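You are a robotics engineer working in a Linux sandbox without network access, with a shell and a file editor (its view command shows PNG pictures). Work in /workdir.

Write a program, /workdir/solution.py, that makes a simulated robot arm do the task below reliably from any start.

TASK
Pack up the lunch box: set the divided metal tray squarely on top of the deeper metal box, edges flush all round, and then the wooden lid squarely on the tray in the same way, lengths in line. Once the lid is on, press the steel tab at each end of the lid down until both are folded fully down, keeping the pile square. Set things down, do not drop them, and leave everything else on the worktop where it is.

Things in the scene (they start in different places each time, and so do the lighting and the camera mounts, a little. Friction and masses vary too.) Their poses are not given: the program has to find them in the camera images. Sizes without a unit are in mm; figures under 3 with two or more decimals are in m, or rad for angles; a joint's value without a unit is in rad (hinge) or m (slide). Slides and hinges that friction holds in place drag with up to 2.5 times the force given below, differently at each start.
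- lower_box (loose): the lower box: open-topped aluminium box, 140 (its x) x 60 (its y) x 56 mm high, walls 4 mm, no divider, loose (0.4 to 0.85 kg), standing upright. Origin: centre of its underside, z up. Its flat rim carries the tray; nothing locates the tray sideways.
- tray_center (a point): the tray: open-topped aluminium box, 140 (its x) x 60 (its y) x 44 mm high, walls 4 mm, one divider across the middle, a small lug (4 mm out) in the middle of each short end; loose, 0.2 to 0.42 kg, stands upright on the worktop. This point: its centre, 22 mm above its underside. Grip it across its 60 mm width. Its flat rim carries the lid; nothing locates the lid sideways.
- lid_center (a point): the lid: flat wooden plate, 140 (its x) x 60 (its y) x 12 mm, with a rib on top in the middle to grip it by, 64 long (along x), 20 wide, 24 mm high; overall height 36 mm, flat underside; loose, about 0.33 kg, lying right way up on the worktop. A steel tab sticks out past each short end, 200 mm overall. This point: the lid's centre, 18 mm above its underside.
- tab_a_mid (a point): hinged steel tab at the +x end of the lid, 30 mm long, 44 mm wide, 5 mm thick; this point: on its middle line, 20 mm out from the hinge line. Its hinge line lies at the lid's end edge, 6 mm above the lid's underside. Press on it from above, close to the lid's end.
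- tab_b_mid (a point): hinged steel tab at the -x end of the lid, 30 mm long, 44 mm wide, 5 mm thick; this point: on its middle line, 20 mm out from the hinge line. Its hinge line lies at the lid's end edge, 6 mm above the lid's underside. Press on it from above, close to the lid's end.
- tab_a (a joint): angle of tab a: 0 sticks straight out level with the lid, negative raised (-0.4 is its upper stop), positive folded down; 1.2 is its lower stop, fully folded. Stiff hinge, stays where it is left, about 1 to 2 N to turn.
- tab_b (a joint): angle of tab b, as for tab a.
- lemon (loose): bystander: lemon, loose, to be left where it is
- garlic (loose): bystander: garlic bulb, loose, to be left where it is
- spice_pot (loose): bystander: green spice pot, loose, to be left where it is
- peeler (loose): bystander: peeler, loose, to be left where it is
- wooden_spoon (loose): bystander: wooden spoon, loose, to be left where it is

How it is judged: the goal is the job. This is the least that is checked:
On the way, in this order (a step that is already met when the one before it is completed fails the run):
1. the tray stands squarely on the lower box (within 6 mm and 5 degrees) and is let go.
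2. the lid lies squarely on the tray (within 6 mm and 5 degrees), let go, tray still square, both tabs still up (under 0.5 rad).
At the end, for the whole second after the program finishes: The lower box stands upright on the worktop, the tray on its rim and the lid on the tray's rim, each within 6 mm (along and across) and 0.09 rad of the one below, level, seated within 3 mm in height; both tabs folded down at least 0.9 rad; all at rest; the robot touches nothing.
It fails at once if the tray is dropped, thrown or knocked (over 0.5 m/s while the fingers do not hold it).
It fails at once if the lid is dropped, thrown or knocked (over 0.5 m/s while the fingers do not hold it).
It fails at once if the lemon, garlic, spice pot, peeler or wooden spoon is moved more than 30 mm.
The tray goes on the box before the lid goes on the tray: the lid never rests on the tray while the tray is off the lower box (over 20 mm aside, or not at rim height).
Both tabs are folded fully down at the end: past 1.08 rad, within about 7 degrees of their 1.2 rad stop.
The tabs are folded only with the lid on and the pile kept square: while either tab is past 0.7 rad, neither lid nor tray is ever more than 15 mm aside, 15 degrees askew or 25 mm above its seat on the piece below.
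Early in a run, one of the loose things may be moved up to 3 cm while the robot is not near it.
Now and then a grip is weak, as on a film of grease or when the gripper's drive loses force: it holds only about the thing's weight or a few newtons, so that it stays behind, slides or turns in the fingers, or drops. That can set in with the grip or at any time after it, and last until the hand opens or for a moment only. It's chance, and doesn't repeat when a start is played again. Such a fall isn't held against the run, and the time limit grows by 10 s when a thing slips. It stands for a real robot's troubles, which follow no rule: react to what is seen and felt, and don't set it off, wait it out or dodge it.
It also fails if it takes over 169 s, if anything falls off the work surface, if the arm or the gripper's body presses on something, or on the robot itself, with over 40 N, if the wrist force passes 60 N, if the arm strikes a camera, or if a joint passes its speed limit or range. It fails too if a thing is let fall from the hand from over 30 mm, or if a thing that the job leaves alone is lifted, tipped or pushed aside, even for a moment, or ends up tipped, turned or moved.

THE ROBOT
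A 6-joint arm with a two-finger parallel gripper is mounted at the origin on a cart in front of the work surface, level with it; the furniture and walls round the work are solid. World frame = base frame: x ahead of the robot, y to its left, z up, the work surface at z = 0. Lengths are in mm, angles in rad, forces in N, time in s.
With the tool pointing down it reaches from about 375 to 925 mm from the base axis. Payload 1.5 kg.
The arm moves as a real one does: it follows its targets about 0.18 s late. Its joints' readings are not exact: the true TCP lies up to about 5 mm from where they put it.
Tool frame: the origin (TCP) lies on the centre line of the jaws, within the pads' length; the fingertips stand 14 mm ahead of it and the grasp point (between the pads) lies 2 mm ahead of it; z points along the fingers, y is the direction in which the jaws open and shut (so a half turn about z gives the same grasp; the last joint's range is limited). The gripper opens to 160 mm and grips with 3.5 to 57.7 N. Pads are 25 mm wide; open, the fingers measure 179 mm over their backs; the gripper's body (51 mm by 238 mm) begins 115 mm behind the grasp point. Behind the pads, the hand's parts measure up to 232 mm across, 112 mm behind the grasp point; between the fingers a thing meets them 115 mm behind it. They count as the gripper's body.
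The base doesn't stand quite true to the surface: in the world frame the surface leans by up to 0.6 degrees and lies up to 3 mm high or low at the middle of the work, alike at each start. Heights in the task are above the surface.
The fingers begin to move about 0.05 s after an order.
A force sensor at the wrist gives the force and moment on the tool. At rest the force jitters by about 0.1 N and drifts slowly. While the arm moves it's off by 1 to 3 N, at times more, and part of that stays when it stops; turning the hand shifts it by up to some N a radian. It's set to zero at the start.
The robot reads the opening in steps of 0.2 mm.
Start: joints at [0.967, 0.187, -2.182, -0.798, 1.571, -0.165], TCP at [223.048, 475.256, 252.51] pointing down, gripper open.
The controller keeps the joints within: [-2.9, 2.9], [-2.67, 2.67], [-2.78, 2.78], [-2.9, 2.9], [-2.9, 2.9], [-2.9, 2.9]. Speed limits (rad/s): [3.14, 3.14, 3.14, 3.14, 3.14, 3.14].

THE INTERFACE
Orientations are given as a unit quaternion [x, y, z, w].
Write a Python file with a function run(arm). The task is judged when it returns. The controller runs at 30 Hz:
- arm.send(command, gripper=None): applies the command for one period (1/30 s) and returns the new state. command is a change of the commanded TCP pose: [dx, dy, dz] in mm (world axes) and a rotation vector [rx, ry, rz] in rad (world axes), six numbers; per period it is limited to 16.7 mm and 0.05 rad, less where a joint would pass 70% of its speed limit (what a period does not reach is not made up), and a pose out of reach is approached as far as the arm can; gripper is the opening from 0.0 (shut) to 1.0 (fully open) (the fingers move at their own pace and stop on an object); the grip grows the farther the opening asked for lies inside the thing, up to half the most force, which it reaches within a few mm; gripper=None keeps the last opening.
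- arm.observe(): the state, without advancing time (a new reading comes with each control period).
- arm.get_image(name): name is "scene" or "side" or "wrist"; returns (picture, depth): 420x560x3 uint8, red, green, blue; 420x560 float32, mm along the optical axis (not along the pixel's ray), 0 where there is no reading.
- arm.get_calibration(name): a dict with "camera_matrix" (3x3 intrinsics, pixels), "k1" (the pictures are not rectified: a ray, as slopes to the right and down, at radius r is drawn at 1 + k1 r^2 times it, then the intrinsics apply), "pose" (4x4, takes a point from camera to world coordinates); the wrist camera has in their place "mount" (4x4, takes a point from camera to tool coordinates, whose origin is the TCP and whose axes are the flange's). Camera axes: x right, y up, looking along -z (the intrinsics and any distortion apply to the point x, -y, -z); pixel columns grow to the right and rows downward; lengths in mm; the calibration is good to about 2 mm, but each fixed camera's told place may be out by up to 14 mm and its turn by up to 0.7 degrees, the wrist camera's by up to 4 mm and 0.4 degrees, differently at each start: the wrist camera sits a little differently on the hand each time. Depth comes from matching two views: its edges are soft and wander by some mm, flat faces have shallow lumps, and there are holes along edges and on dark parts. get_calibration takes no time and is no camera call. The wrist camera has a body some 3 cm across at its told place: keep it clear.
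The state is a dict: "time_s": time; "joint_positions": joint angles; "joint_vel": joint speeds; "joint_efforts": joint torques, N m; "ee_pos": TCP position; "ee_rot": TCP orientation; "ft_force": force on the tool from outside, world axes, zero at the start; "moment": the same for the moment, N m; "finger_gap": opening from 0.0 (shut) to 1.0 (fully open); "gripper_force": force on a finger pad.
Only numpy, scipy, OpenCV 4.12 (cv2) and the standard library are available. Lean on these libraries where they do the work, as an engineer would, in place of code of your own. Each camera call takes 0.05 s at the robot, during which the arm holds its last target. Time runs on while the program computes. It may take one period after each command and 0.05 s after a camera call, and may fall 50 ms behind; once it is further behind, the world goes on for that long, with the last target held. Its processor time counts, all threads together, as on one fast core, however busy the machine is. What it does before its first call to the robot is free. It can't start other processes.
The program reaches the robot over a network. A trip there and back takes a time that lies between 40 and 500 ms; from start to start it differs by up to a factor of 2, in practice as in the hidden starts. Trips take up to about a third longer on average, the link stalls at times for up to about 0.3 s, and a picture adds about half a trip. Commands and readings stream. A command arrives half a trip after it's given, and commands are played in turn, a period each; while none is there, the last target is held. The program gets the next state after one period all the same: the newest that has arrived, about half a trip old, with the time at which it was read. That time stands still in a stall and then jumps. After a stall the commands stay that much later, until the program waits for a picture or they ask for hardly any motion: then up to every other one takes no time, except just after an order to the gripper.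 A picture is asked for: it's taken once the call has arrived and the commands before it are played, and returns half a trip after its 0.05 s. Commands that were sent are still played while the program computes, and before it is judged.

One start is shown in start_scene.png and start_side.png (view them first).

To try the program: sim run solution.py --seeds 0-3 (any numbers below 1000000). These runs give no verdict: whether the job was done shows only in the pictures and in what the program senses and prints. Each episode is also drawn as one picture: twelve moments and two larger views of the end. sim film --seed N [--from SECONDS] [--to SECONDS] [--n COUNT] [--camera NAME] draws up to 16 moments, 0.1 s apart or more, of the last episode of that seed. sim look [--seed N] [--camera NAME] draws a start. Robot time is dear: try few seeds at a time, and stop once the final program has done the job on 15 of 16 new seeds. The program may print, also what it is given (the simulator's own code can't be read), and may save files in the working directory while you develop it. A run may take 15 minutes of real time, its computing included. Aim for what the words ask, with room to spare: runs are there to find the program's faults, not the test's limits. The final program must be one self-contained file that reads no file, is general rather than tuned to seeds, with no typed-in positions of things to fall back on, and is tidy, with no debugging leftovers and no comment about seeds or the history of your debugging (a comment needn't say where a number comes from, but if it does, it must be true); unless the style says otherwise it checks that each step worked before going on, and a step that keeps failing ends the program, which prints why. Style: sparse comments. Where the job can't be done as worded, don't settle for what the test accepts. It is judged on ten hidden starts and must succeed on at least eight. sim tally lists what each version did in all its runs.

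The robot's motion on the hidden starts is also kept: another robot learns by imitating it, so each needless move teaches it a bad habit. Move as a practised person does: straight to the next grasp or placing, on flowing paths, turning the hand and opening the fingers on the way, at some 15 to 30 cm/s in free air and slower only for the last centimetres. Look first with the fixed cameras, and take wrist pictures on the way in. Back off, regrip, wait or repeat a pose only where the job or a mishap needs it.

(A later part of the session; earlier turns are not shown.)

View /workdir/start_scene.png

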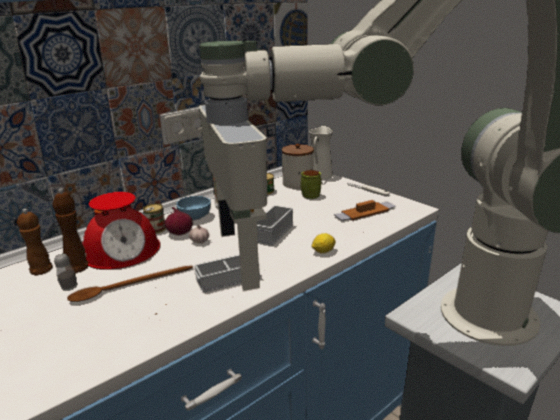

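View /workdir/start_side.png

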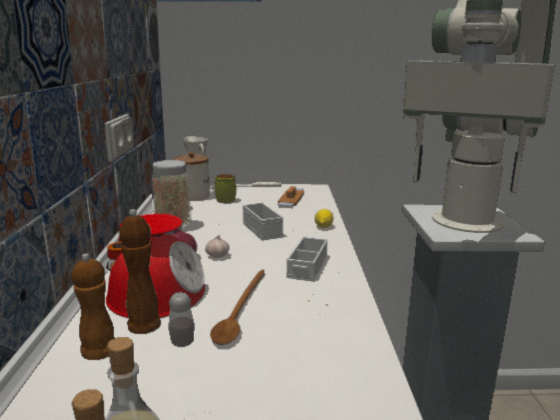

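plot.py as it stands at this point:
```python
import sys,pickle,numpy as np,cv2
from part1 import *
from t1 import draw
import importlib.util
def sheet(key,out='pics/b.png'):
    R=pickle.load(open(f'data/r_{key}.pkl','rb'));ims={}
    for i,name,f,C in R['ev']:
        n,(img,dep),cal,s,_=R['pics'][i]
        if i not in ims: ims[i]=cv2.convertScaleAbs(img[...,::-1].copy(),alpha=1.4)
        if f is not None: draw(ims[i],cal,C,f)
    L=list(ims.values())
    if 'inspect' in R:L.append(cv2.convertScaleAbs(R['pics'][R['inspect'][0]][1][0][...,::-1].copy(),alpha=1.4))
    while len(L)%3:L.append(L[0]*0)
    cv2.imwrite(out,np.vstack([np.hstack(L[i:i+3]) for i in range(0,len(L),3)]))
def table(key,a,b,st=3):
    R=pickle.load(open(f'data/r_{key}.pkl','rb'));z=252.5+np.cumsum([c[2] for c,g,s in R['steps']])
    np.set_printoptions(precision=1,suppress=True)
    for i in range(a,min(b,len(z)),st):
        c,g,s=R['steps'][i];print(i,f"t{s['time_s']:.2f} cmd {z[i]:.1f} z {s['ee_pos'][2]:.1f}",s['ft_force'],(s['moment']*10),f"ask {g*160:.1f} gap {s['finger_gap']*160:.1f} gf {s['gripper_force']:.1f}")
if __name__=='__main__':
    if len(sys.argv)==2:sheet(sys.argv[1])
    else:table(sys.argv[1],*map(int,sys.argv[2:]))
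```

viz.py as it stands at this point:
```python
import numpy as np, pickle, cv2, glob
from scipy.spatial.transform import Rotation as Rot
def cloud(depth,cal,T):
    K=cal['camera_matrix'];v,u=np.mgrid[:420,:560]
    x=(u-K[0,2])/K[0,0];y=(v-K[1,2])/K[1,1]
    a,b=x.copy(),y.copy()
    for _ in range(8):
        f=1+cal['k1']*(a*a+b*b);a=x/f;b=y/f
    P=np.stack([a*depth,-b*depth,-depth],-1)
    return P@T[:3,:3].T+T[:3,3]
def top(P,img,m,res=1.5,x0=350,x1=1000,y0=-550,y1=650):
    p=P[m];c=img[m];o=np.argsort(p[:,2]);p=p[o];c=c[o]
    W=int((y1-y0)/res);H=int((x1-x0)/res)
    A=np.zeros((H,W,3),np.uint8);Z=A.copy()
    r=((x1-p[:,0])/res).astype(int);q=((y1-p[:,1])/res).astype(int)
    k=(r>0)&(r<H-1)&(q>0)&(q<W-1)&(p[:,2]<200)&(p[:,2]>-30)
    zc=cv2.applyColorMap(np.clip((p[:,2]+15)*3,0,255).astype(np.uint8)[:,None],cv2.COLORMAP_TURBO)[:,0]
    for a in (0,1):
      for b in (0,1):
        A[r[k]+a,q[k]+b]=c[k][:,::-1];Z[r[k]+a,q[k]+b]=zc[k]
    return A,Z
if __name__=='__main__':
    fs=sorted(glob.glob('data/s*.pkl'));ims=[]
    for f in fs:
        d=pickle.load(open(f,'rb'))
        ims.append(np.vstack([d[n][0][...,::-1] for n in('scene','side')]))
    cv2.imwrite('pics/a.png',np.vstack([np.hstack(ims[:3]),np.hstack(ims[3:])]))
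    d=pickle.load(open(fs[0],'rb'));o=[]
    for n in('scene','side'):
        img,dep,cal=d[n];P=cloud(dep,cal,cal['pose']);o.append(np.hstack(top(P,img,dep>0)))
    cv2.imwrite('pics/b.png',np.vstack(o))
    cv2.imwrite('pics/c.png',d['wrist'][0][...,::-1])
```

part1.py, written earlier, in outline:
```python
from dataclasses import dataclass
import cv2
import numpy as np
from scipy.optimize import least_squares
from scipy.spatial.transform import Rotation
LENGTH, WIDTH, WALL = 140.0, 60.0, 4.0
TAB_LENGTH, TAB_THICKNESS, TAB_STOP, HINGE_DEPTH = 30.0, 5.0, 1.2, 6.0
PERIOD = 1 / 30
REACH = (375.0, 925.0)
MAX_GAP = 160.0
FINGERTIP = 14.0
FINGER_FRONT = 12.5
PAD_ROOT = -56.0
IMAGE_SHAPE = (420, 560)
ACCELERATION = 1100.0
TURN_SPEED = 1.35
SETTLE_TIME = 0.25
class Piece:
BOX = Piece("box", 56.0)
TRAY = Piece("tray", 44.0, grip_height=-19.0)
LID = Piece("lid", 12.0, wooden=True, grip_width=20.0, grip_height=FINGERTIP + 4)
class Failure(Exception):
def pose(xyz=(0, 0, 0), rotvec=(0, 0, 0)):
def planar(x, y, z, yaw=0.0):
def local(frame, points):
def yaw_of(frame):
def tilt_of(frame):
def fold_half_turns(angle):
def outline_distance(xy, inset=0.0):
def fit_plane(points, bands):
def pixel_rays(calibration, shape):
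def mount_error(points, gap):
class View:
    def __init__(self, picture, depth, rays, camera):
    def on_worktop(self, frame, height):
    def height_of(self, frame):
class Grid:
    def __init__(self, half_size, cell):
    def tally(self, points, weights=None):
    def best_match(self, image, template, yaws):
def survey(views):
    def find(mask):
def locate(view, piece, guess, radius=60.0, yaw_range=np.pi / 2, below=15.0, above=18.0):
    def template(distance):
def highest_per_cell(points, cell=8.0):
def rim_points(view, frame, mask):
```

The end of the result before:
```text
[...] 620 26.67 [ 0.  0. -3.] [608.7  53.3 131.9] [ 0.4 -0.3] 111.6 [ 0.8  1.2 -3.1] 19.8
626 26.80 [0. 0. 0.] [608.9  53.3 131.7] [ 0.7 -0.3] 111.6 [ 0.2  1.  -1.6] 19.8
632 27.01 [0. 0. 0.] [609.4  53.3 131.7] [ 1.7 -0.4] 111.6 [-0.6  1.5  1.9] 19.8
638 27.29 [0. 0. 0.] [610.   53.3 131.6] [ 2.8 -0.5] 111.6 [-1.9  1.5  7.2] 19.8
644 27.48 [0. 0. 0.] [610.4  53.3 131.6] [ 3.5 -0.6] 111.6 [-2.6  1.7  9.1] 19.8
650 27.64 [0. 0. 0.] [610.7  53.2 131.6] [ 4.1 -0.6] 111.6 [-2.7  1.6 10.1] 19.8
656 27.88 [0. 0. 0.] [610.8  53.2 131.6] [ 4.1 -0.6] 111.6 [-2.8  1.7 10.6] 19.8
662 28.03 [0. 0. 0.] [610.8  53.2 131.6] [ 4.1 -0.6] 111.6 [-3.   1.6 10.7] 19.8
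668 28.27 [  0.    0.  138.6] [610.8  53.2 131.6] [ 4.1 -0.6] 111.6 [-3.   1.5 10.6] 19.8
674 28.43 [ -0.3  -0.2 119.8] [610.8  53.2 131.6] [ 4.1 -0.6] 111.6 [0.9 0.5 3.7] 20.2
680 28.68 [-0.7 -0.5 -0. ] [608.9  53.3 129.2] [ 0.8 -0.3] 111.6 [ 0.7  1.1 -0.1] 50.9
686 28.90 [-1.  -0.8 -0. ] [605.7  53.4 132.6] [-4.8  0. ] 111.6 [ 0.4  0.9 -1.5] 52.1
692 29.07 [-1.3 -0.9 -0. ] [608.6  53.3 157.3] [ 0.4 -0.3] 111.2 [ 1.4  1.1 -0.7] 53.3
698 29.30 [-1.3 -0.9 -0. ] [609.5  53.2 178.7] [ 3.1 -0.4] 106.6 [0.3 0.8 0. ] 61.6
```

```bash
cd /workdir; python3 plot.py 54287 130 345 8; cat > v5.py <<'E'
from viz import *
from part1 import *
o=[]
for key in ('56075','54287'):
    R=pickle.load(open(f'data/r_{key}.pkl','rb'));PP=[];II=[]
    for i,name,f,C in R['ev']:
        n,(img,dep),cal,s,k=R['pics'][i];P=cloud(dep,cal,C);m=(dep>0)&(P[...,0]>670);PP.append(P[m]);II.append(img[m])
    P=np.vstack(PP);I=np.vstack(II)
    for lo in (100,130,160,180,200):
        print(lo,[ (y,int(np.percentile(P[m,0],1))) for y in range(-350,600,50) if (m:=(P[:,2]>lo)&(abs(P[:,1]-y)<25)&(P[:,0]>720)&(P[:,2]<lo+15)).sum()>60])
E
python3 v5.py
```

```text
130 t7.07 cmd 27.2 z 111.2 [-2.1 -0.4  1.7] [-0.4  0.7  0.1] ask 45.0 gap 93.1 gf 0.0
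138 t7.38 cmd 27.2 z 70.6 [-1.9  0.1  0.9] [-0.4  0.6 -0. ] ask 45.0 gap 92.1 gf 0.0
146 t7.58 cmd 27.2 z 39.3 [-0.7 -0.2 -1.4] [-0.3  0.5  0.1] ask 45.0 gap 92.1 gf 0.0
154 t7.93 cmd 27.2 z 28.7 [-1.6  0.   0.2] [-0.3  0.7  0.1] ask 45.0 gap 63.4 gf 0.0
162 t8.15 cmd 53.4 z 28.7 [-4.2 -0.   6. ] [-0.4  8.8 -0.1] ask 45.0 gap 59.8 gf 28.8
170 t8.44 cmd 99.2 z 28.6 [-3.6 -0.3  4.6] [-0.4  3.4 -0.3] ask 45.0 gap 59.8 gf 28.9
178 t8.74 cmd 102.9 z 28.4 [ 0.7 -0.1 -1.2] [-0.2 -3.3  0.1] ask 45.0 gap 59.8 gf 28.8
186 t8.96 cmd 102.9 z 53.7 [-1.9 -1.5 -3.7] [-0.2 -0.4  0.1] ask 45.0 gap 59.8 gf 28.9
194 t9.23 cmd 102.9 z 99.0 [-1.6  1.5 -2.4] [1.3 0.2 0.1] ask 45.0 gap 59.8 gf 28.8
202 t9.48 cmd 102.9 z 100.4 [-2.4  0.5 -2.2] [ 0.6  0.4 -0.1] ask 45.0 gap 59.8 gf 28.8
210 t9.81 cmd 102.9 z 100.8 [-1.4 -0.4 -3.9] [-0.5  0.3 -0. ] ask 45.0 gap 59.8 gf 28.8
218 t11.03 cmd 102.8 z 102.9 [-0.3  0.3 -3.4] [-0.   0.2 -0. ] ask 45.0 gap 59.8 gf 28.8
226 t11.28 cmd 101.7 z 102.9 [-0.3  0.1 -3.7] [-0.1  0.3 -0.1] ask 45.0 gap 59.8 gf 28.9
234 t11.55 cmd 96.7 z 102.9 [-0.1  0.4 -3.5] [-0.1  0.3 -0. ] ask 45.0 gap 59.8 gf 28.9
242 t11.82 cmd 86.0 z 102.2 [-0.9 -0.8 -3. ] [-0.2 -0.8 -0. ] ask 45.0 gap 59.8 gf 28.9
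250 t12.09 cmd 85.1 z 101.3 [-0.3  0.5 -3.9] [-0.   1.7  0.1] ask 45.0 gap 59.8 gf 28.8
258 t12.27 cmd 84.3 z 98.3 [-1.5  0.5 -3.4] [-0.   1.6  0.1] ask 45.0 gap 59.8 gf 28.8
266 t12.63 cmd 83.5 z 85.8 [-0.3  0.4 -3.2] [-0.1 -0.  -0. ] ask 45.0 gap 59.8 gf 28.9
274 t12.89 cmd 82.7 z 85.1 [-0.2 -0.  -3.4] [-0.1  0.1  0. ] ask 45.0 gap 59.8 gf 28.8
282 t13.12 cmd 81.9 z 84.3 [-0.   0.1 -3.3] [-0.2  0.  -0.1] ask 45.0 gap 59.8 gf 28.8
290 t13.38 cmd 81.1 z 83.4 [-0.1  0.  -3.6] [-0.2  0.2 -0.1] ask 45.0 gap 59.8 gf 28.8
298 t13.60 cmd 80.3 z 82.9 [-0.7  0.2 -2.5] [ 0.2  0.5 -0. ] ask 45.0 gap 59.8 gf 28.9
306 t13.97 cmd 79.7 z 82.8 [-1.9  0.8  5. ] [ 1.4  3.2 -0.1] ask 45.0 gap 59.8 gf 28.8
314 t14.22 cmd 79.7 z 81.8 [0.3 0.2 4.6] [-0.8 -1.4 -0. ] ask 45.0 gap 59.8 gf 28.8
322 t14.48 cmd 79.7 z 80.8 [ 1.3 -0.5  4.7] [-2.2 -4.4 -0. ] ask 45.0 gap 59.8 gf 28.9
330 t14.76 cmd 79.7 z 79.8 [ 1.4 -0.7  4.4] [-2.4 -5.1  0.1] ask 92.0 gap 59.8 gf 28.9
338 t15.03 cmd 89.1 z 79.8 [ 1.3 -0.7  4.5] [-2.6 -5.  -0. ] ask 92.0 gap 59.8 gf 28.9
100 [(0, 723), (50, 787), (100, 793)]
130 [(0, 720), (50, 720), (100, 721)]
160 [(50, 762), (100, 788)]
180 [(100, 746)]
200 [(100, 729)]
100 [(50, 787), (100, 791)]
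130 [(50, 782), (100, 792)]
160 [(50, 761), (100, 762)]
180 []
200 []
```

```bash
cd /workdir; cat > solution.py <<'E'
"""Pack the lunch box: tray on the box, lid on the tray, both tabs folded down.

The fixed cameras give rough places, and wrist pictures on the way in give exact ones. A carried
piece is seen in the same picture as the one it goes on. The tabs are pressed together, one under
each fingertip of the open hand, so that their sideways pushes cancel and the pile stays square.
"""
from dataclasses import dataclass

import cv2
import numpy as np
from scipy.optimize import least_squares
from scipy.spatial.transform import Rotation

cv2.setNumThreads(1)

LENGTH, WIDTH, WALL = 140.0, 60.0, 4.0
HINGE_DEPTH = 6.0
FOLDED_DEPTH = 17.0       # fingertips below the hinges when the tabs are about at their stops
FOLDED_REACH = 88.0       # a folded tab ends nearer than this to the lid's middle

PERIOD = 1 / 30
REPLY_TIME = 0.8
IMAGE_SHAPE = (420, 560)
REACH = (375.0, 925.0)
MAX_GAP = 160.0
FINGERTIP, FINGER_FRONT, FINGER_THICKNESS, PAD_ROOT = 14.0, 12.5, 9.5, -56.0
ACCELERATION, TURN_SPEED = 1300.0, 1.4

MAX_OFFSET, MAX_SKEW = 4.0, np.radians(2.5)
ATTEMPTS = 4


@dataclass(frozen=True)
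class Piece:
    name: str
    height: float             # underside to the rim, or to the top of the lid's plate
    stacked_height: float
    wooden: bool = False
    grip_width: float = WIDTH
    grip_height: float = 0.0  # of the TCP above the top face
    grip_play: float = 0.0    # how far the grip may shift along the piece


BOX = Piece("box", 56.0, 56.0)
TRAY = Piece("tray", 44.0, 100.0, grip_height=-19.0, grip_play=36.0)
LID = Piece("lid", 12.0, 112.0, wooden=True, grip_width=20.0, grip_height=18.0, grip_play=16.0)


class Failure(Exception):
    """The job cannot go on."""


class Mishap(Exception):
    """A step went wrong in a way that another try may mend."""


# Geometry. Poses are 4x4 matrices; a piece's frame lies in the middle of its top face.

def pose(xyz=(0, 0, 0), rotvec=(0, 0, 0)):
    matrix = np.eye(4)
    matrix[:3, :3] = Rotation.from_rotvec(rotvec).as_matrix()
    matrix[:3, 3] = xyz
    return matrix


def planar(x, y, z, yaw=0.0):
    return pose((x, y, z), (0, 0, yaw))


def raised(frame, height):
    return planar(0, 0, height) @ frame


def at_height(frame, z):
    return raised(frame, z - frame[2, 3])


def local(frame, points):
    frame = frame.astype(points.dtype)
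    return (points - frame[:3, 3]) @ frame[:3, :3]


def yaw_of(frame):
    return np.arctan2(frame[1, 0], frame[0, 0])


def turn_between(first, second):
    return Rotation.from_matrix(second[:3, :3] @ first[:3, :3].T).as_rotvec()


def tilt_between(first, second):
    return np.arccos(min(1.0, first[:3, 2] @ second[:3, 2]))


def modulo_half_turn(angle):
    return (angle + np.pi / 2) % np.pi - np.pi / 2


def is_square(upper, lower):
    relative = np.linalg.inv(lower) @ upper
    return abs(relative[:2, 3]).max() < MAX_OFFSET and abs(modulo_half_turn(yaw_of(relative))) < MAX_SKEW


def outline_distance(points):
    """Signed distance from the outline that all three pieces share, negative inside."""
    return np.maximum(abs(points[..., 0]) - LENGTH / 2, abs(points[..., 1]) - WIDTH / 2)


def fit_plane(points, bands):
    """Frame on the plane through the points, over the origin; outliers go band by band."""
    terms = np.c_[points[:, :2], np.ones(len(points))]
    plane = np.array([0, 0, np.median(points[:, 2])])
    for band in bands:
        near = abs(terms @ plane - points[:, 2]) < band
        plane = np.linalg.lstsq(terms[near], points[near, 2], rcond=None)[0]
    return pose((0, 0, plane[2]), (np.arctan(plane[1]), -np.arctan(plane[0]), 0))


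def highest_per_cell(points, cell):
    points = points[np.argsort(-points[:, 2])]
    return points[np.unique(np.floor(points[:, :2] / cell) @ [1, 1000], return_index=True)[1]]


# Vision

def pixel_rays(calibration):
    rows, columns = np.indices(IMAGE_SHAPE, np.float32)
    slopes = cv2.undistortPoints(np.dstack([columns, rows]).reshape(-1, 1, 2),
                                 np.asarray(calibration["camera_matrix"], float),
                                 np.array([calibration["k1"], 0, 0, 0])).reshape(*IMAGE_SHAPE, 2)
    return np.dstack([slopes[..., 0], -slopes[..., 1], -np.ones(IMAGE_SHAPE, np.float32)])


def mount_error(points, gap):
    """Error of the wrist camera's told place, from the fingers it sees (in the tool frame)."""
    x, y, z = points.T
    fingers = points[(z > PAD_ROOT - 10) & (z < -5) & (abs(x) < 20) & (abs(abs(y) - gap / 2) < 15)]
    errors = []
    for side in (-1, 1):
        x, y, z = fingers[side * fingers[:, 1] > 0].T
        if len(x) < 300:
            raise Failure("the wrist camera does not see the fingers")
        front = np.percentile(x, 80)
        inner = abs(x - front + 10) < 7
        pad = np.median(y[inner & (z > PAD_ROOT + 10)])
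        ledge = z[inner & (abs(side * (y - pad) - 1.5) < 0.6) & (z < PAD_ROOT + 10)]
        errors.append((front - FINGER_FRONT, pad, np.median(ledge) - PAD_ROOT if len(ledge) else 0))
    return np.mean(errors, axis=0)


class View:
    """One picture as world points, with the worktop's plane."""

    def __init__(self, picture, depth, rays, camera):
        self.picture, self.depth = picture, depth
        self.origin = camera[:3, 3]
        self.rays = rays @ camera[:3, :3].T.astype(np.float32)
        self.points = self.rays * depth[..., None] + self.origin.astype(np.float32)
        self.valid = depth > 0
        red, green, blue = channels = cv2.split(cv2.GaussianBlur(picture.astype(np.float32), (3, 3), 0))
        self.wood = (red > 1.25 * green) & (red < 2.8 * green) & (red > 1.6 * blue)
        self.grey = np.max(channels, axis=0) < 1.4 * np.min(channels, axis=0)
        sample = self.points[::4, ::4][self.valid[::4, ::4]]
        reach = np.hypot(sample[:, 0], sample[:, 1])
        sample = sample[(abs(sample[:, 2]) < 35) & (reach > REACH[0]) & (reach < REACH[1])]
        self.worktop = fit_plane(sample, (15, 8, 4, 3))

    def ignore_hand(self, tool, gap):
        x, y, z = np.moveaxis(local(tool, self.points), -1, 0)
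        fingers = (abs(x) < FINGER_FRONT + 4) & (abs(abs(y) - gap / 2 - 6) < 9) & (z < FINGERTIP + 2)
        self.valid &= ~fingers & (z > PAD_ROOT)

    def levelled(self, frame, height):
        """The frame set level with the worktop, at a height above it."""
        x, y, _ = local(self.worktop, frame[:3, 3])
        return self.worktop @ planar(x, y, height, yaw_of(frame))

    def height_of(self, frame):
        return local(self.worktop, frame[:3, 3])[2]

    def lies_flat(self, frame, height):
        return abs(self.height_of(frame) - height) < 3.5 and tilt_between(frame, self.worktop) < 0.06


class Grid:
    """A square raster seen from above, in which to find the pieces' outline."""

    def __init__(self, half_size, cell):
        self.cell = cell
        self.count = 2 * int(half_size / cell) + 1

    def tally(self, points, weights=None):
        edge = self.count * self.cell / 2
        counts = np.histogram2d(points[:, 0], points[:, 1], self.count, [[-edge, edge]] * 2, weights=weights)
        return counts[0].astype(np.float32)

    def best_match(self, image, template, yaws):
        """Score and pose at which template(distance from the outline) fits best."""
        steps = np.arange(-int(96 / self.cell), int(96 / self.cell) + 1) * self.cell
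        cells = np.dstack(np.meshgrid(steps, steps, [0.0], indexing="ij"))
        best = (-np.inf, None)
        for yaw in yaws:
            kernel = template(outline_distance(local(planar(0, 0, 0, yaw), cells))).astype(np.float32)
            _, score, _, (column, row) = cv2.minMaxLoc(
                cv2.filter2D(image, -1, kernel, borderType=cv2.BORDER_CONSTANT))
            if score > best[0]:
                x, y = (np.array([row, column]) - self.count // 2) * self.cell
                best = (score, planar(x, y, 0, yaw))
        return best


def survey(views):
    """From the fixed cameras: the pieces' rough poses, and points where nothing should fall."""
    centre = planar(np.mean(REACH), 0, 0)
    clouds, fronts = [], []
    for view in views:
        points, colours = local(view.worktop, view.points[view.valid]), view.picture[view.valid]
        reach = np.hypot(points[:, 0], points[:, 1])
        around = (reach > REACH[0] - 50) & (reach < REACH[1])
        flat = around & (abs(points[:, 2]) < 3)
        fronts.append(np.percentile(points[flat, 0], 1))
        darker = colours.sum(axis=1) < 0.88 * np.median(colours[flat].sum(axis=1))
        area = (view.depth[view.valid] / 1000) ** 2
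        keep = around & darker & (points[:, 2] > 5) & (points[:, 2] < 160)
        clouds.append(np.c_[local(centre, points), area, view.wood[view.valid], view.grey[view.valid]][keep])
    cloud = np.vstack(clouds)
    points, z, area, wood, metal = cloud[:, :3], cloud[:, 2], cloud[:, 3], cloud[:, 4] > 0, cloud[:, 5] > 0
    grid = Grid(600, 6.0)
    tall = cv2.dilate(grid.tally(points[~wood & (z > 75)], area[~wood & (z > 75)]), np.ones((5, 5)))

    def best_place(mask):
        image = np.sqrt(grid.tally(points[mask], area[mask])) - np.sqrt(tall)
        _, found = grid.best_match(image, lambda distance: np.clip(1 - distance / 8, 0, 1),
                                   np.radians(np.arange(0, 180, 7.5)))
        return found, outline_distance(local(found, points))

    lid, distance = best_place(wood & (z < 45))
    others = distance > 45
    metal &= (z > 20) & (z < 70)
    boxes = []
    for _ in range(2):
        found, distance = best_place(metal)
        heights = z[metal & (distance < 8)]
        if len(heights) < 50:
            raise Failure("the fixed cameras do not show both the box and the tray")
        boxes.append((np.percentile(heights, 90), found))
        metal &= distance > 25
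        others &= distance > 25
    (_, tray), (_, box) = sorted(boxes, key=lambda entry: entry[0])

    poses = {piece: centre @ raised(found, piece.height) for piece, found in ((BOX, box), (TRAY, tray), (LID, lid))}
    front_edge = np.linspace((max(fronts), -REACH[1], 0), (max(fronts), REACH[1], 0), 200)
    return poses, np.vstack([highest_per_cell(points[others & (z > 12)], 8) + centre[:3, 3], front_edge])


def locate(view, piece, guess, radius, yaw_range, heights, ignore=None):
    """Pose of a piece's top face near the guess, in a wrist view; None if it is not there."""
    points = local(guess, view.points)
    near = view.valid & (view.wood if piece.wooden else view.grey)
    near &= (np.maximum(abs(points[..., 0]), abs(points[..., 1])) < radius + 90)
    near &= (points[..., 2] > heights[0]) & (points[..., 2] < heights[1])
    if ignore is not None:
        other = local(ignore, view.points)
        near &= (outline_distance(other) > 5) | (other[..., 2] > 5)

    def template(distance):
        off_rim = abs(distance + WALL / 2)
        body = distance < 0 if piece.wooden else off_rim < 3
        clear = ~body & (off_rim > 8) & (distance < 15)
        return body / body.sum() - clear / clear.sum()

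    grid = Grid(radius + 90, 3.0)
    score, found = grid.best_match(np.minimum(grid.tally(points[near]) / 3, 1), template,
                                   np.arange(-yaw_range, yaw_range, 0.07))
    if score < 0.3:
        return None

    frame = guess @ found
    for band in (7.0, 4.0, 2.5):
        cloud = local(frame, view.points[near]).astype(float)
        distance = outline_distance(cloud)
        if piece.wooden:
            face = cloud[(distance < -4) & ((abs(cloud[:, 0]) > 40) | (abs(cloud[:, 1]) > 18))]
        else:
            face = highest_per_cell(cloud[abs(distance + WALL / 2) < band], 8)
        if len(face) < 25:
            return None
        frame = frame @ fit_plane(face, (40, 20, 10, 5, 3, 2))
        misses = lid_misses(view, frame) if piece.wooden else rim_misses(view, frame, near)
        if len(misses(np.eye(4))) < 150:
            return None
        fit = least_squares(lambda p: misses(planar(p[0], p[1], 0, p[2] / 50)) + p[3], np.zeros(4),
                            loss="soft_l1", xtol=1e-3, ftol=1e-4)
        frame = frame @ planar(fit.x[0], fit.x[1], 0, fit.x[2] / 50)
    return frame if abs(fit.x[3]) < 2.5 else None


def rim_misses(view, frame, mask):
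    """Distances of the rim's points from its middle line, as a function of a shift of the frame."""
    points = local(frame, view.points[mask]).astype(float)
    points = points[(abs(points[:, 2] + 1) < 3) & (abs(outline_distance(points) + WALL / 2) < 7)]
    return lambda shift: outline_distance(local(shift, points)) + WALL / 2


def lid_misses(view, frame):
    """Distances of the wood's border from the plate's silhouette, as a function of a shift."""
    in_front = (~view.valid | (local(frame, view.points)[..., 2] > 10)).astype(np.uint8)
    hidden = cv2.dilate(cv2.morphologyEx(in_front, cv2.MORPH_OPEN, np.ones((4, 4))), np.ones((11, 11)))
    border = cv2.morphologyEx(view.wood.astype(np.uint8), cv2.MORPH_GRADIENT, np.ones((3, 3)))
    origin, rays = local(frame, view.origin), view.rays[(border > 0) & (hidden == 0)] @ frame[:3, :3]
    top, tab, bottom = (origin - rays * ((origin[2] + depth) / rays[:, 2:]) for depth in (0, 3.5, LID.height - 1))

    def misses(shift, keep=slice(None)):
        upper, middle, lower = (abs(local(shift, level[keep])) for level in (top, tab, bottom))
        return outline_distance(np.c_[np.minimum(upper, middle)[:, 0], np.minimum(upper, lower)[:, 1]])

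    close = abs(misses(np.eye(4))) < 6
    return lambda shift: misses(shift, close)


def wall_step(view, tray):
    """Step between the long walls of the tray and the box under it, seen from the side."""
    x, y, z = local(tray, view.points[view.valid]).T
    y = y * np.sign(local(tray, view.origin)[1])
    wall = (abs(x) < LENGTH / 2 - 15) & (abs(y - WIDTH / 2) < 20)
    upper, lower = (y[wall & (abs(z - middle) < 15)] for middle in (-TRAY.height / 2, -TRAY.height - BOX.height / 2))
    return abs(np.median(upper) - np.median(lower)) if min(len(upper), len(lower)) > 50 else 0.0


def tab_reach(view, lid):
    """How far the farther tab sticks out from the lid's middle."""
    x, y, z = local(lid, view.points[view.valid]).T
    tabs = (abs(x) < 110) & (abs(y) < 16) & (z > -32) & (z < 15)
    return max(np.percentile(side * x[tabs], 99.5) for side in (-1, 1))


# Motion

@dataclass
class Leg:
    """A minimum-jerk stroke to a tool pose. The next one starts `overlap` s before it ends."""
    goal: np.ndarray
    speed: float = 320.0
    overlap: float = 0.0
    gap: float = None


class Hand:
    def __init__(self, arm):
        self.arm = arm
        self.state = arm.observe()
        self.target = self.measured()
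        self.asked_gap = self.gap
        calibration = arm.get_calibration("wrist")
        self.mount = np.asarray(calibration["mount"], float)
        self.rays = pixel_rays(calibration)
        self.calibrated = False

    @property
    def gap(self):
        return self.state["finger_gap"] * MAX_GAP

    @property
    def force(self):
        return np.asarray(self.state["ft_force"])

    @property
    def position(self):
        return np.asarray(self.state["ee_pos"])

    def measured(self):
        return pose(self.position, Rotation.from_quat(self.state["ee_rot"]).as_rotvec())

    def step(self, target):
        command = np.r_[target[:3, 3] - self.target[:3, 3], turn_between(self.target, target)]
        self.state = self.arm.send(command, float(np.clip(self.asked_gap / MAX_GAP, 0, 1)))
        self.target = target

    def hold(self, seconds, until=None, sink_speed=0.0):
        """Stay, or sink slowly; returns True as soon as until() holds."""
        for _ in range(round(seconds / PERIOD)):
            self.step(raised(self.target, -sink_speed * PERIOD))
            if until and until():
                return True
        return False

    def move(self, *legs, until=None):
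        """Play overlapping strokes; brakes and returns True as soon as until() holds."""
        origin = previous = self.target
        first_gap = gap = self.asked_gap
        strokes, start = [], 0.0
        for leg in legs:
            shift, turn = leg.goal[:3, 3] - previous[:3, 3], turn_between(previous, leg.goal)
            distance = np.linalg.norm(shift)
            duration = max(1.875 * distance / leg.speed, 1.875 * np.linalg.norm(turn) / TURN_SPEED,
                           np.sqrt(5.8 * distance / ACCELERATION), 0.2)
            widening = 0.0 if leg.gap is None else leg.gap - gap
            strokes.append((start, duration, shift, turn, widening))
            start += max(0.0, duration - leg.overlap)
            previous, gap = leg.goal, gap + widening

        end = max(start + duration for start, duration, *_ in strokes)
        clock, pace, stopped = 0.0, 1.0, False
        while clock < end and pace > 0:
            clock += pace * PERIOD
            target, self.asked_gap = origin.copy(), first_gap
            for start, duration, shift, turn, widening in strokes:
                phase = np.clip((clock - start) / duration, 0, 1)
                share = phase ** 3 * (10 - 15 * phase + 6 * phase ** 2)
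                target[:3, 3] += share * shift
                target[:3, :3] = Rotation.from_rotvec(share * turn).as_matrix() @ target[:3, :3]
                self.asked_gap += share * widening
            before = self.target[:3, 3]
            self.step(target)
            stopped = stopped or bool(until and until())
            if stopped:
                pace -= min(1.0, ACCELERATION * PERIOD ** 2 / (np.linalg.norm(target[:3, 3] - before) + 1e-6))
        return stopped

    def look(self, settle=0.2):
        self.hold(settle)
        picture, depth = self.arm.get_image("wrist")
        self.state = self.arm.observe()
        self.target = self.measured()
        if not self.calibrated:
            seen = local(np.linalg.inv(self.mount), (self.rays * depth[..., None])[depth > 0])
            self.mount = pose(-mount_error(seen, self.gap)) @ self.mount
            self.calibrated = True
        view = View(picture, depth, self.rays, self.target @ self.mount)
        view.ignore_hand(self.target, self.gap)
        return view

    def aim(self, frame, height, turn=0.0):
        """Tool pose pointing down at a frame, by the half turn that suits the wrist."""
        bearing = np.arctan2(frame[1, 3], frame[0, 3])
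        now = (yaw_of(self.target) - bearing + np.pi) % (2 * np.pi) - np.pi
        choices = modulo_half_turn(yaw_of(frame) + turn - bearing) + np.pi * np.array([-1, 0, 1])
        twist = min(choices[abs(choices) < 2.6], key=lambda choice: abs(choice - now) + 0.3 * abs(choice))
        half_turns = round((bearing + twist - yaw_of(frame) - turn) / np.pi)
        return frame @ planar(0, 0, height, turn + half_turns * np.pi) @ pose(rotvec=(np.pi, 0, 0))


# The job

class Job:
    def __init__(self, arm):
        self.arm = arm
        self.hand = Hand(arm)
        self.poses, self.hazards = self.survey()
        self.lid_home = None
        self.view = None

    def survey(self):
        views = []
        for name in ("scene", "side"):
            calibration = self.arm.get_calibration(name)
            views.append(View(*self.arm.get_image(name), pixel_rays(calibration),
                              np.asarray(calibration["pose"], float)))
        return survey(views)

    def pack(self):
        for _ in range(ATTEMPTS):
            self.stack(TRAY, BOX)
            if self.stack(LID, TRAY):
                return self.fold_tabs()
        raise Failure("the tray does not stay on the box")

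    def see(self, piece, height, radius=60.0):
        """Find a piece in the last picture near where it is expected; True if it lies flat there."""
        guess = self.view.levelled(self.poses[piece], height)
        found = locate(self.view, piece, guess, radius, 0.7, (-7 if piece.wooden else -15, 18))
        if found is None or not self.view.lies_flat(found, height):
            return False
        self.poses[piece] = self.view.levelled(found, height)
        return True

    def spot(self, piece):
        """Find a piece anywhere in the last picture, however it has come to rest."""
        guess = self.view.levelled(self.poses[piece], piece.height)
        found = locate(self.view, piece, guess, 150, np.pi / 2, (-7 if piece.wooden else -20, 120),
                       ignore=self.poses[BOX])
        if found is None or tilt_between(found, self.view.worktop) > 0.6:
            return False
        if tilt_between(found, self.view.worktop) < 0.04:
            found = self.view.levelled(found, self.view.height_of(found))
        self.poses[piece] = found
        return True

    def hover(self, piece, z):
        """Go over where a piece is thought to be, with the fingers open, and take a picture."""
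        hand = self.hand
        x, y = self.poses[piece][:2, 3]
        goal = hand.aim(planar(x, y, 0, yaw_of(self.poses[piece])), z)
        legs = [Leg(goal, gap=piece.grip_width + 44)]
        if hand.target[2, 3] < z - 5:
            legs.insert(0, Leg(at_height(hand.target, z), overlap=0.3, gap=piece.grip_width + 44))
        hand.move(*legs)
        self.view = hand.look()

    def search(self, piece):
        self.hover(piece, 200)
        if self.spot(piece):
            return
        self.poses[piece] = self.survey()[0][piece]
        self.hover(piece, 200)
        if not self.spot(piece):
            raise Failure(f"the {piece.name} is nowhere to be seen the right way up")

    def stack(self, piece, base):
        """Set a piece on its base; False if the tray must first be set right again."""
        self.hover(piece, max(130, self.poses[piece][2, 3] + 70))
        if not (self.see(piece, piece.height) or self.spot(piece)):
            self.search(piece)
        if piece is LID and self.lid_home is None:
            self.lid_home = self.poses[LID]
        for _ in range(ATTEMPTS):
            try:
                in_hand = self.show(piece, base, self.pick(piece))
                if not self.base_is_ready(base):
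                    self.set_down(piece, self.lid_home, in_hand, clearance=BOX.height + TRAY.height)
                    self.hand.move(Leg(at_height(self.hand.target, 170)))
                    return False
                self.set_down(piece, raised(self.poses[base], piece.height), in_hand)
                if self.is_seated(piece, base):
                    return True
                print(f"The {piece.name} is not square on the {base.name}.")
                if not self.spot(piece):
                    self.search(piece)
            except Mishap as mishap:
                print(f"The {piece.name} {mishap}.")
                self.search(piece)
        raise Failure(f"the {piece.name} is still not on the {base.name} after {ATTEMPTS} tries")

    def choose_grip(self, piece):
        """Tool pose and opening, as central and wide as the things beside the piece allow."""
        centred = self.hand.aim(self.poses[piece], piece.grip_height)
        x, y, z = local(centred, self.view.points[self.view.valid]).T
        beside = (z < FINGERTIP - 2) & (abs(y) > piece.grip_width / 2 + 5)
        x, y = x[beside], abs(y[beside])
        for shift in piece.grip_play * np.array([0, -0.5, 0.5, -1, 1]):
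            for opening in piece.grip_width + np.array([30, 18, 10]):
                in_the_way = (abs(x - shift) < FINGER_FRONT + 3) & (y < opening / 2 + FINGER_THICKNESS + 2)
                if np.count_nonzero(in_the_way & (y > opening / 2 - 2)) < 40:
                    return centred @ planar(shift, 0, 0), opening
        raise Failure(f"there is no room for the fingers beside the {piece.name}")

    def pick(self, piece):
        """Grip a piece; returns its pose in the tool frame."""
        hand = self.hand
        grip, opening = self.choose_grip(piece)
        above = grip @ planar(0, 0, grip[2, 3] - hand.target[2, 3])
        hand.move(Leg(above, overlap=0.4, gap=opening), Leg(grip, speed=200))
        hand.hold(0.15)
        for _ in range(2):
            hand.asked_gap = piece.grip_width - 15
            if hand.hold(1.5, lambda: hand.state["gripper_force"] > 15):
                break
            hand.asked_gap = opening
            hand.hold(0.4)
        else:
            raise Mishap("could not be gripped firmly")
        if abs(hand.gap - piece.grip_width) > 4:
            raise Mishap("does not lie flat between the fingers")
        return np.linalg.inv(grip) @ self.poses[piece]

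    def slipped_out(self, piece):
        return self.hand.gap < piece.grip_width - 5

    def lose(self, piece, in_hand, how):
        self.poses[piece] = self.hand.measured() @ in_hand
        raise Mishap(how)

    def viewpoint(self, piece, base, in_hand):
        """Tool pose just beside the base, on the near side unless that is over other things."""
        hand = self.hand
        over = hand.aim(self.poses[base], piece.height + piece.grip_height + 22)
        along = np.clip(local(over, hand.position)[0], -25, 15)

        def cost(tool):
            room = outline_distance(local(tool, self.hazards)).min()
            return np.linalg.norm(tool[:2, 3] - hand.position[:2]) + 4 * max(0, 40 - room)

        return min((over @ planar(along - in_hand[0, 3], side, 0) for side in (-92, 92)), key=cost)

    def show(self, piece, base, in_hand):
        """Carry a piece up beside its base and picture both; returns how it lies in the hand."""
        hand = self.hand
        viewpoint = self.viewpoint(piece, base, in_hand)
        lifted = at_height(hand.target, max(viewpoint[2, 3], hand.target[2, 3] + 20))
        rise = lifted[2, 3] - hand.target[2, 3]
        if hand.move(Leg(lifted, speed=240, overlap=min(0.35, rise / 200)), Leg(viewpoint),
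                     until=lambda: self.slipped_out(piece)):
            self.lose(piece, in_hand, "slipped out of the fingers")
        self.view = hand.look(settle=0.35)
        expected = hand.target @ in_hand
        held = locate(self.view, piece, expected, 25, 0.15, (-42, 35))
        if held is None or self.slipped_out(piece):
            self.lose(piece, in_hand, "slipped out of the fingers")
        if tilt_between(held, expected) < 0.03:
            shift = np.linalg.inv(expected) @ held
            held = expected @ planar(*shift[:3, 3], yaw_of(shift))
        return np.linalg.inv(hand.target) @ held

    def base_is_ready(self, base):
        if base is BOX:
            if not self.see(BOX, BOX.height):
                raise Failure("the box is not standing where it was seen")
            return True
        as_left = self.poses[TRAY]
        return (self.see(TRAY, TRAY.stacked_height) and is_square(self.poses[TRAY], as_left)
                and wall_step(self.view, self.poses[TRAY]) < MAX_OFFSET)

    def set_down(self, piece, place, in_hand, clearance=0.0):
        """Lower the held piece on to a place until it is felt to rest there, and let go."""
        hand = self.hand
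        if place[:3, 0] @ (hand.target @ in_hand)[:3, 0] < 0:
            place = place @ planar(0, 0, 0, np.pi)
        tool = place @ np.linalg.inv(in_hand)
        hanging = hand.force

        def rests():
            x, y, z = hand.position - tool[:3, 3]
            return np.hypot(x, y) < 4 and hand.force[2] - hanging[2] > (3 if z < 3.5 else 7)

        def arrived():
            return rests() or self.slipped_out(piece) or np.linalg.norm(hand.force - hanging) > 20

        over = raised(tool, 12 + clearance)
        legs = [Leg(over, overlap=0.25), Leg(raised(tool, 12), overlap=0.15), Leg(raised(tool, -1.5), speed=24)]
        if not clearance:
            del legs[1]
        if over[2, 3] > hand.target[2, 3] or tilt_between(hand.target, tool) > 0.05:
            legs.insert(0, Leg(at_height(hand.target, max(over[2, 3], hand.target[2, 3]) + 8), overlap=0.15))
        if not (hand.move(*legs, until=arrived) or hand.hold(REPLY_TIME, arrived)):
            hand.hold(3.0, arrived, sink_speed=3.0)
        if self.slipped_out(piece):
            self.lose(piece, in_hand, "slipped out of the fingers")
        self.poses[piece] = place
        hand.asked_gap = piece.grip_width + 30
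        hand.hold(0.15)

    def is_seated(self, piece, base):
        """Back off the pile, for the lid into the pose for pressing, and check the piece."""
        hand, place = self.hand, self.poses[piece]
        legs = [Leg(at_height(hand.target, place[2, 3] + 65), speed=240, overlap=0.3)]
        if piece is LID:
            legs.append(Leg(hand.aim(place, 65, np.pi / 2), gap=MAX_GAP))
        hand.move(*legs)
        self.view = hand.look(settle=0.3)
        return self.see(piece, piece.stacked_height) and is_square(self.poses[piece], self.poses[base])

    def press(self):
        """Push the open fingers down on both tabs until their stops are felt; True if they were."""
        hand = self.hand
        touch = hand.aim(self.poses[LID], FINGERTIP - HINGE_DEPTH, np.pi / 2)
        free, folding = hand.force[2], []

        def depth():
            return touch[2, 3] - hand.position[2]

        def stopped():
            push = hand.force[2] - free
            if 8 < depth() < FOLDED_DEPTH:
                folding.append(push)
            return push > 30 or (depth() >= FOLDED_DEPTH and push > np.median(folding or [0]) + 2)

        if not hand.move(Leg(at_height(touch, hand.target[2, 3]), overlap=0.2),
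                         Leg(raised(touch, 4), speed=150, overlap=0.35),
                         Leg(raised(touch, -20), speed=35), until=stopped):
            hand.hold(3.0, stopped, sink_speed=4.0)
        deep_enough = depth() > FOLDED_DEPTH - 1
        hand.move(Leg(raised(touch, 80), speed=240))
        return deep_enough

    def fold_tabs(self):
        for _ in range(ATTEMPTS):
            before = self.poses[LID]
            pressed = self.press()
            self.view = self.hand.look()
            if not (self.see(LID, LID.stacked_height) and is_square(self.poses[LID], before)):
                raise Failure("the lid moved while its tabs were pressed")
            if pressed and tab_reach(self.view, self.poses[LID]) < FOLDED_REACH:
                return
            print("The tabs are not fully down.")
        raise Failure(f"the tabs are still not folded after {ATTEMPTS} presses")


def run(arm):
    try:
        Job(arm).pack()
    except Failure as failure:
        print(f"Stopped: {failure}.")
    else:
        print("The lunch box is packed.")
E
cat > devtail.py <<'E'

import pickle, os, traceback
np.set_printoptions(precision=1, suppress=True, linewidth=200)
REC = {'steps': [], 'pics': [], 'ev': []}
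def trace(*a):
    t = ARM.observe()['time_s']
    print(f"{t:5.1f} #{len(REC['steps'])}", *[round(float(x), 2) if isinstance(x, (float,np.floating)) else x for x in a])
_vi = View.__init__
def _init(self, p, d, r, c): _vi(self, p, d, r, c); self.camera = c
View.__init__ = _init
def _wrap(name, after):
    f = globals()[name]
    def g(*a, **k):
        r = f(*a, **k); after(r, *a); return r
    globals()[name] = g
def _loc(f, v, p, *a):
    REC['ev'].append((len(REC['pics']) - 1, p.name, f, v.camera))
    trace(p.name, 'None' if f is None else f"{f[:3,3]} yaw {np.degrees(yaw_of(f))%180:.1f} tilt {np.degrees(tilt_between(f,v.worktop)):.1f} h {v.height_of(f):.1f}")
_wrap('locate', _loc)
_wrap('mount_error', lambda r, *a: trace('mount', r))
_wrap('wall_step', lambda r, *a: trace('wall', r))
_wrap('tab_reach', lambda r, *a: trace('tab', r))
_wrap('is_square', lambda r, u, l: trace('sq', r, (np.linalg.inv(l) @ u)[:2, 3], np.degrees(modulo_half_turn(yaw_of(u) - yaw_of(l)))))
_sd = Job.set_down
def _sdw(self, piece, place, in_hand, **k):
    n = len(REC['steps']); f0 = self.hand.force
    _sd(self, piece, place, in_hand, **k)
    tool = self.poses[piece] @ np.linalg.inv(in_hand)
    trace('landed', 'inhand', in_hand[:3, 3], 'err', self.hand.position - tool[:3, 3], 'cmd', (self.hand.target - tool)[2, 3], 'F', self.hand.force - f0, 'steps', len(REC['steps']) - n)
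Job.set_down = _sdw
_pr = Job.press
def _prw(self):
    n = len(REC['steps']); f0 = self.hand.force; r = _pr(self)
    S = [s for c, g, s in REC['steps'][n:]]
    trace('press', r, 'depth', self.poses[LID][2, 3] + 8 - min(s['ee_pos'][2] for s in S), 'F', max((s['ft_force'] - f0 for s in S), key=lambda f: f[2]), 'steps', len(S)); return r
Job.press = _prw
class Spy:
    def __init__(s, arm): s.a = arm
    def observe(s): return s.a.observe()
    def get_calibration(s, n): return s.a.get_calibration(n)
    def get_image(s, n):
        r = s.a.get_image(n); REC['pics'].append((n, r, s.a.get_calibration(n), s.a.observe(), len(REC['steps']))); return r
    def send(s, c, g=None):
        r = s.a.send(c, g); REC['steps'].append((np.array(c), g, r)); return r
_run = run
_ji = Job.__init__
def _jinit(self, arm):
    global JOB
    JOB = self; _ji(self, arm)
Job.__init__ = _jinit
INSPECT = True
def run(arm):
    global ARM
    ARM = arm
    try:
        _run(Spy(arm))
        trace('end')
        h = JOB.hand; L = JOB.poses[LID]
        if INSPECT and L[2, 3] > 90 and h.gap > 150:
            T = h.aim(L, 70, np.pi / 2)
            T = T @ planar(25, 0, 0) @ pose(rotvec=(0, -0.35, 0))
            h.move(Leg(at_height(T, 185))); v = h.look(); REC['inspect'] = (len(REC['pics']) - 1, v.camera, L, JOB.poses[BOX])
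    except Exception:
        print(traceback.format_exc())
    key = int(abs(arm.get_calibration("side")["pose"][0][3]) * 100)
    print('key', key)
    pickle.dump(REC, open(f'/workdir/data/r_{key}.pkl', 'wb'))
E
cat > t2.py <<'E'
from solution import *
import pickle,glob
np.set_printoptions(precision=1,suppress=True)
for f in sorted(glob.glob('data/s*.pkl')):
    d=pickle.load(open(f,'rb'))
    r,h=survey([View(d[n][0],d[n][1],pixel_rays(d[n][2]),d[n][2]['pose']) for n in('scene','side')])
    print([(p.name,q[:2,3]) for p,q in r.items()],len(h),h[-1])
for key in ('56075','54287'):
    R=pickle.load(open(f'data/r_{key}.pkl','rb'))
    for i,name,f,C in R['ev']:
        n,(img,dep),cal,s,k=R['pics'][i];v=View(img,dep,pixel_rays(cal),C);v.ignore_hand(pose(s['ee_pos'],Rotation.from_quat(s['ee_rot']).as_rotvec()),s['finger_gap']*160)
        p={'box':BOX,'tray':TRAY,'lid':LID}[name]
        a=locate(v,p,f@planar(7,5,0,.05),25,.15,(-42,35) if v.height_of(f)>115 else (-7 if p.wooden else -15,18))
        b=locate(v,p,v.levelled(f@planar(70,50,0,1),p.height),150,np.pi/2,(-7 if p.wooden else -20,120))
        print(name,*[None if q is None else ((np.linalg.inv(f)@q)[:3,3],round(np.degrees(modulo_half_turn(yaw_of(q)-yaw_of(f))),1)) for q in(a,b)])
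E
python3 t2.py
```

```text
[('box', array([590.,  66.])), ('tray', array([ 518., -198.])), ('lid', array([476., 294.]))] 2222 [369.1 925.    0. ]
[('box', array([500., 294.])), ('tray', array([638.,  84.])), ('lid', array([ 482., -156.]))] 2320 [380. 925.   0.]
[('box', array([596.,  54.])), ('tray', array([ 506., -204.])), ('lid', array([500., 330.]))] 2306 [368.8 925.    0. ]
[('box', array([ 500., -150.])), ('tray', array([632.,  84.])), ('lid', array([512., 300.]))] 2422 [367.8 925.    0. ]
[('box', array([ 482., -150.])), ('tray', array([524., 318.])), ('lid', array([584.,  54.]))] 2327 [370.6 925.    0. ]
[('box', array([524., 300.])), ('tray', array([620.,  48.])), ('lid', array([ 524., -174.]))] 2335 [371.7 925.    0. ]
tray (array([0., 0., 0.]), np.float64(-0.0)) (array([ 0.,  0., -0.]), np.float64(-0.0))
box (array([ 0. , -0.1,  0. ]), np.float64(-0.0)) (array([ 0. , -0.1, -0. ]), np.float64(-0.0))
tray (array([ 0. ,  0. , -0.1]), np.float64(-0.0)) (array([ 21.2, -99.6, -65.3]), np.float64(0.3))
tray (array([-0.1,  0. ,  0. ]), np.float64(0.0)) (array([-0.1,  0. ,  0. ]), np.float64(0.0))
lid (array([ 0.5, -0.5,  0. ]), np.float64(-0.8)) (array([ 0.5, -0.5,  0. ]), np.float64(-0.8))
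tray (array([-0. ,  0.1, -0. ]), np.float64(-0.0)) (array([-0. ,  0.1, -0. ]), np.float64(-0.0))
lid (array([ 0.6, -1.8,  0. ]), np.float64(-1.6)) (array([ 0.5, -1.7, -0.5]), np.float64(-1.6))
lid (array([-1.,  1.,  0.]), np.float64(-0.1)) (array([-1.,  1.,  0.]), np.float64(-0.1))
tray (array([-0.,  0., -0.]), np.float64(-0.0)) (array([-0.,  0.,  0.]), np.float64(-0.0))
box (array([ 0.1,  0.1, -0. ]), np.float64(-0.1)) (array([0.1, 0.1, 0. ]), np.float64(-0.1))
tray (array([ 0.1,  0. , -0.1]), np.float64(-0.0)) (array([-21. ,  89.2, -63.6]), np.float64(-2.8))
tray (array([0.1, 0. , 0. ]), np.float64(0.0)) (array([0.1, 0. , 0. ]), np.float64(0.0))
lid (array([ 0.4, -0. ,  0. ]), np.float64(-0.1)) (array([ 0.4, -0. ,  0. ]), np.float64(-0.1))
tray (array([-0. , -0.1,  0. ]), np.float64(0.0)) (array([-0. , -0.1,  0. ]), np.float64(0.0))
lid (array([ 1.2, -0.6,  0. ]), np.float64(1.1)) None
lid (array([ 0.9,  0.9, -0. ]), np.float64(0.1)) (array([ 0.9,  0.9, -0. ]), np.float64(0.1))
```

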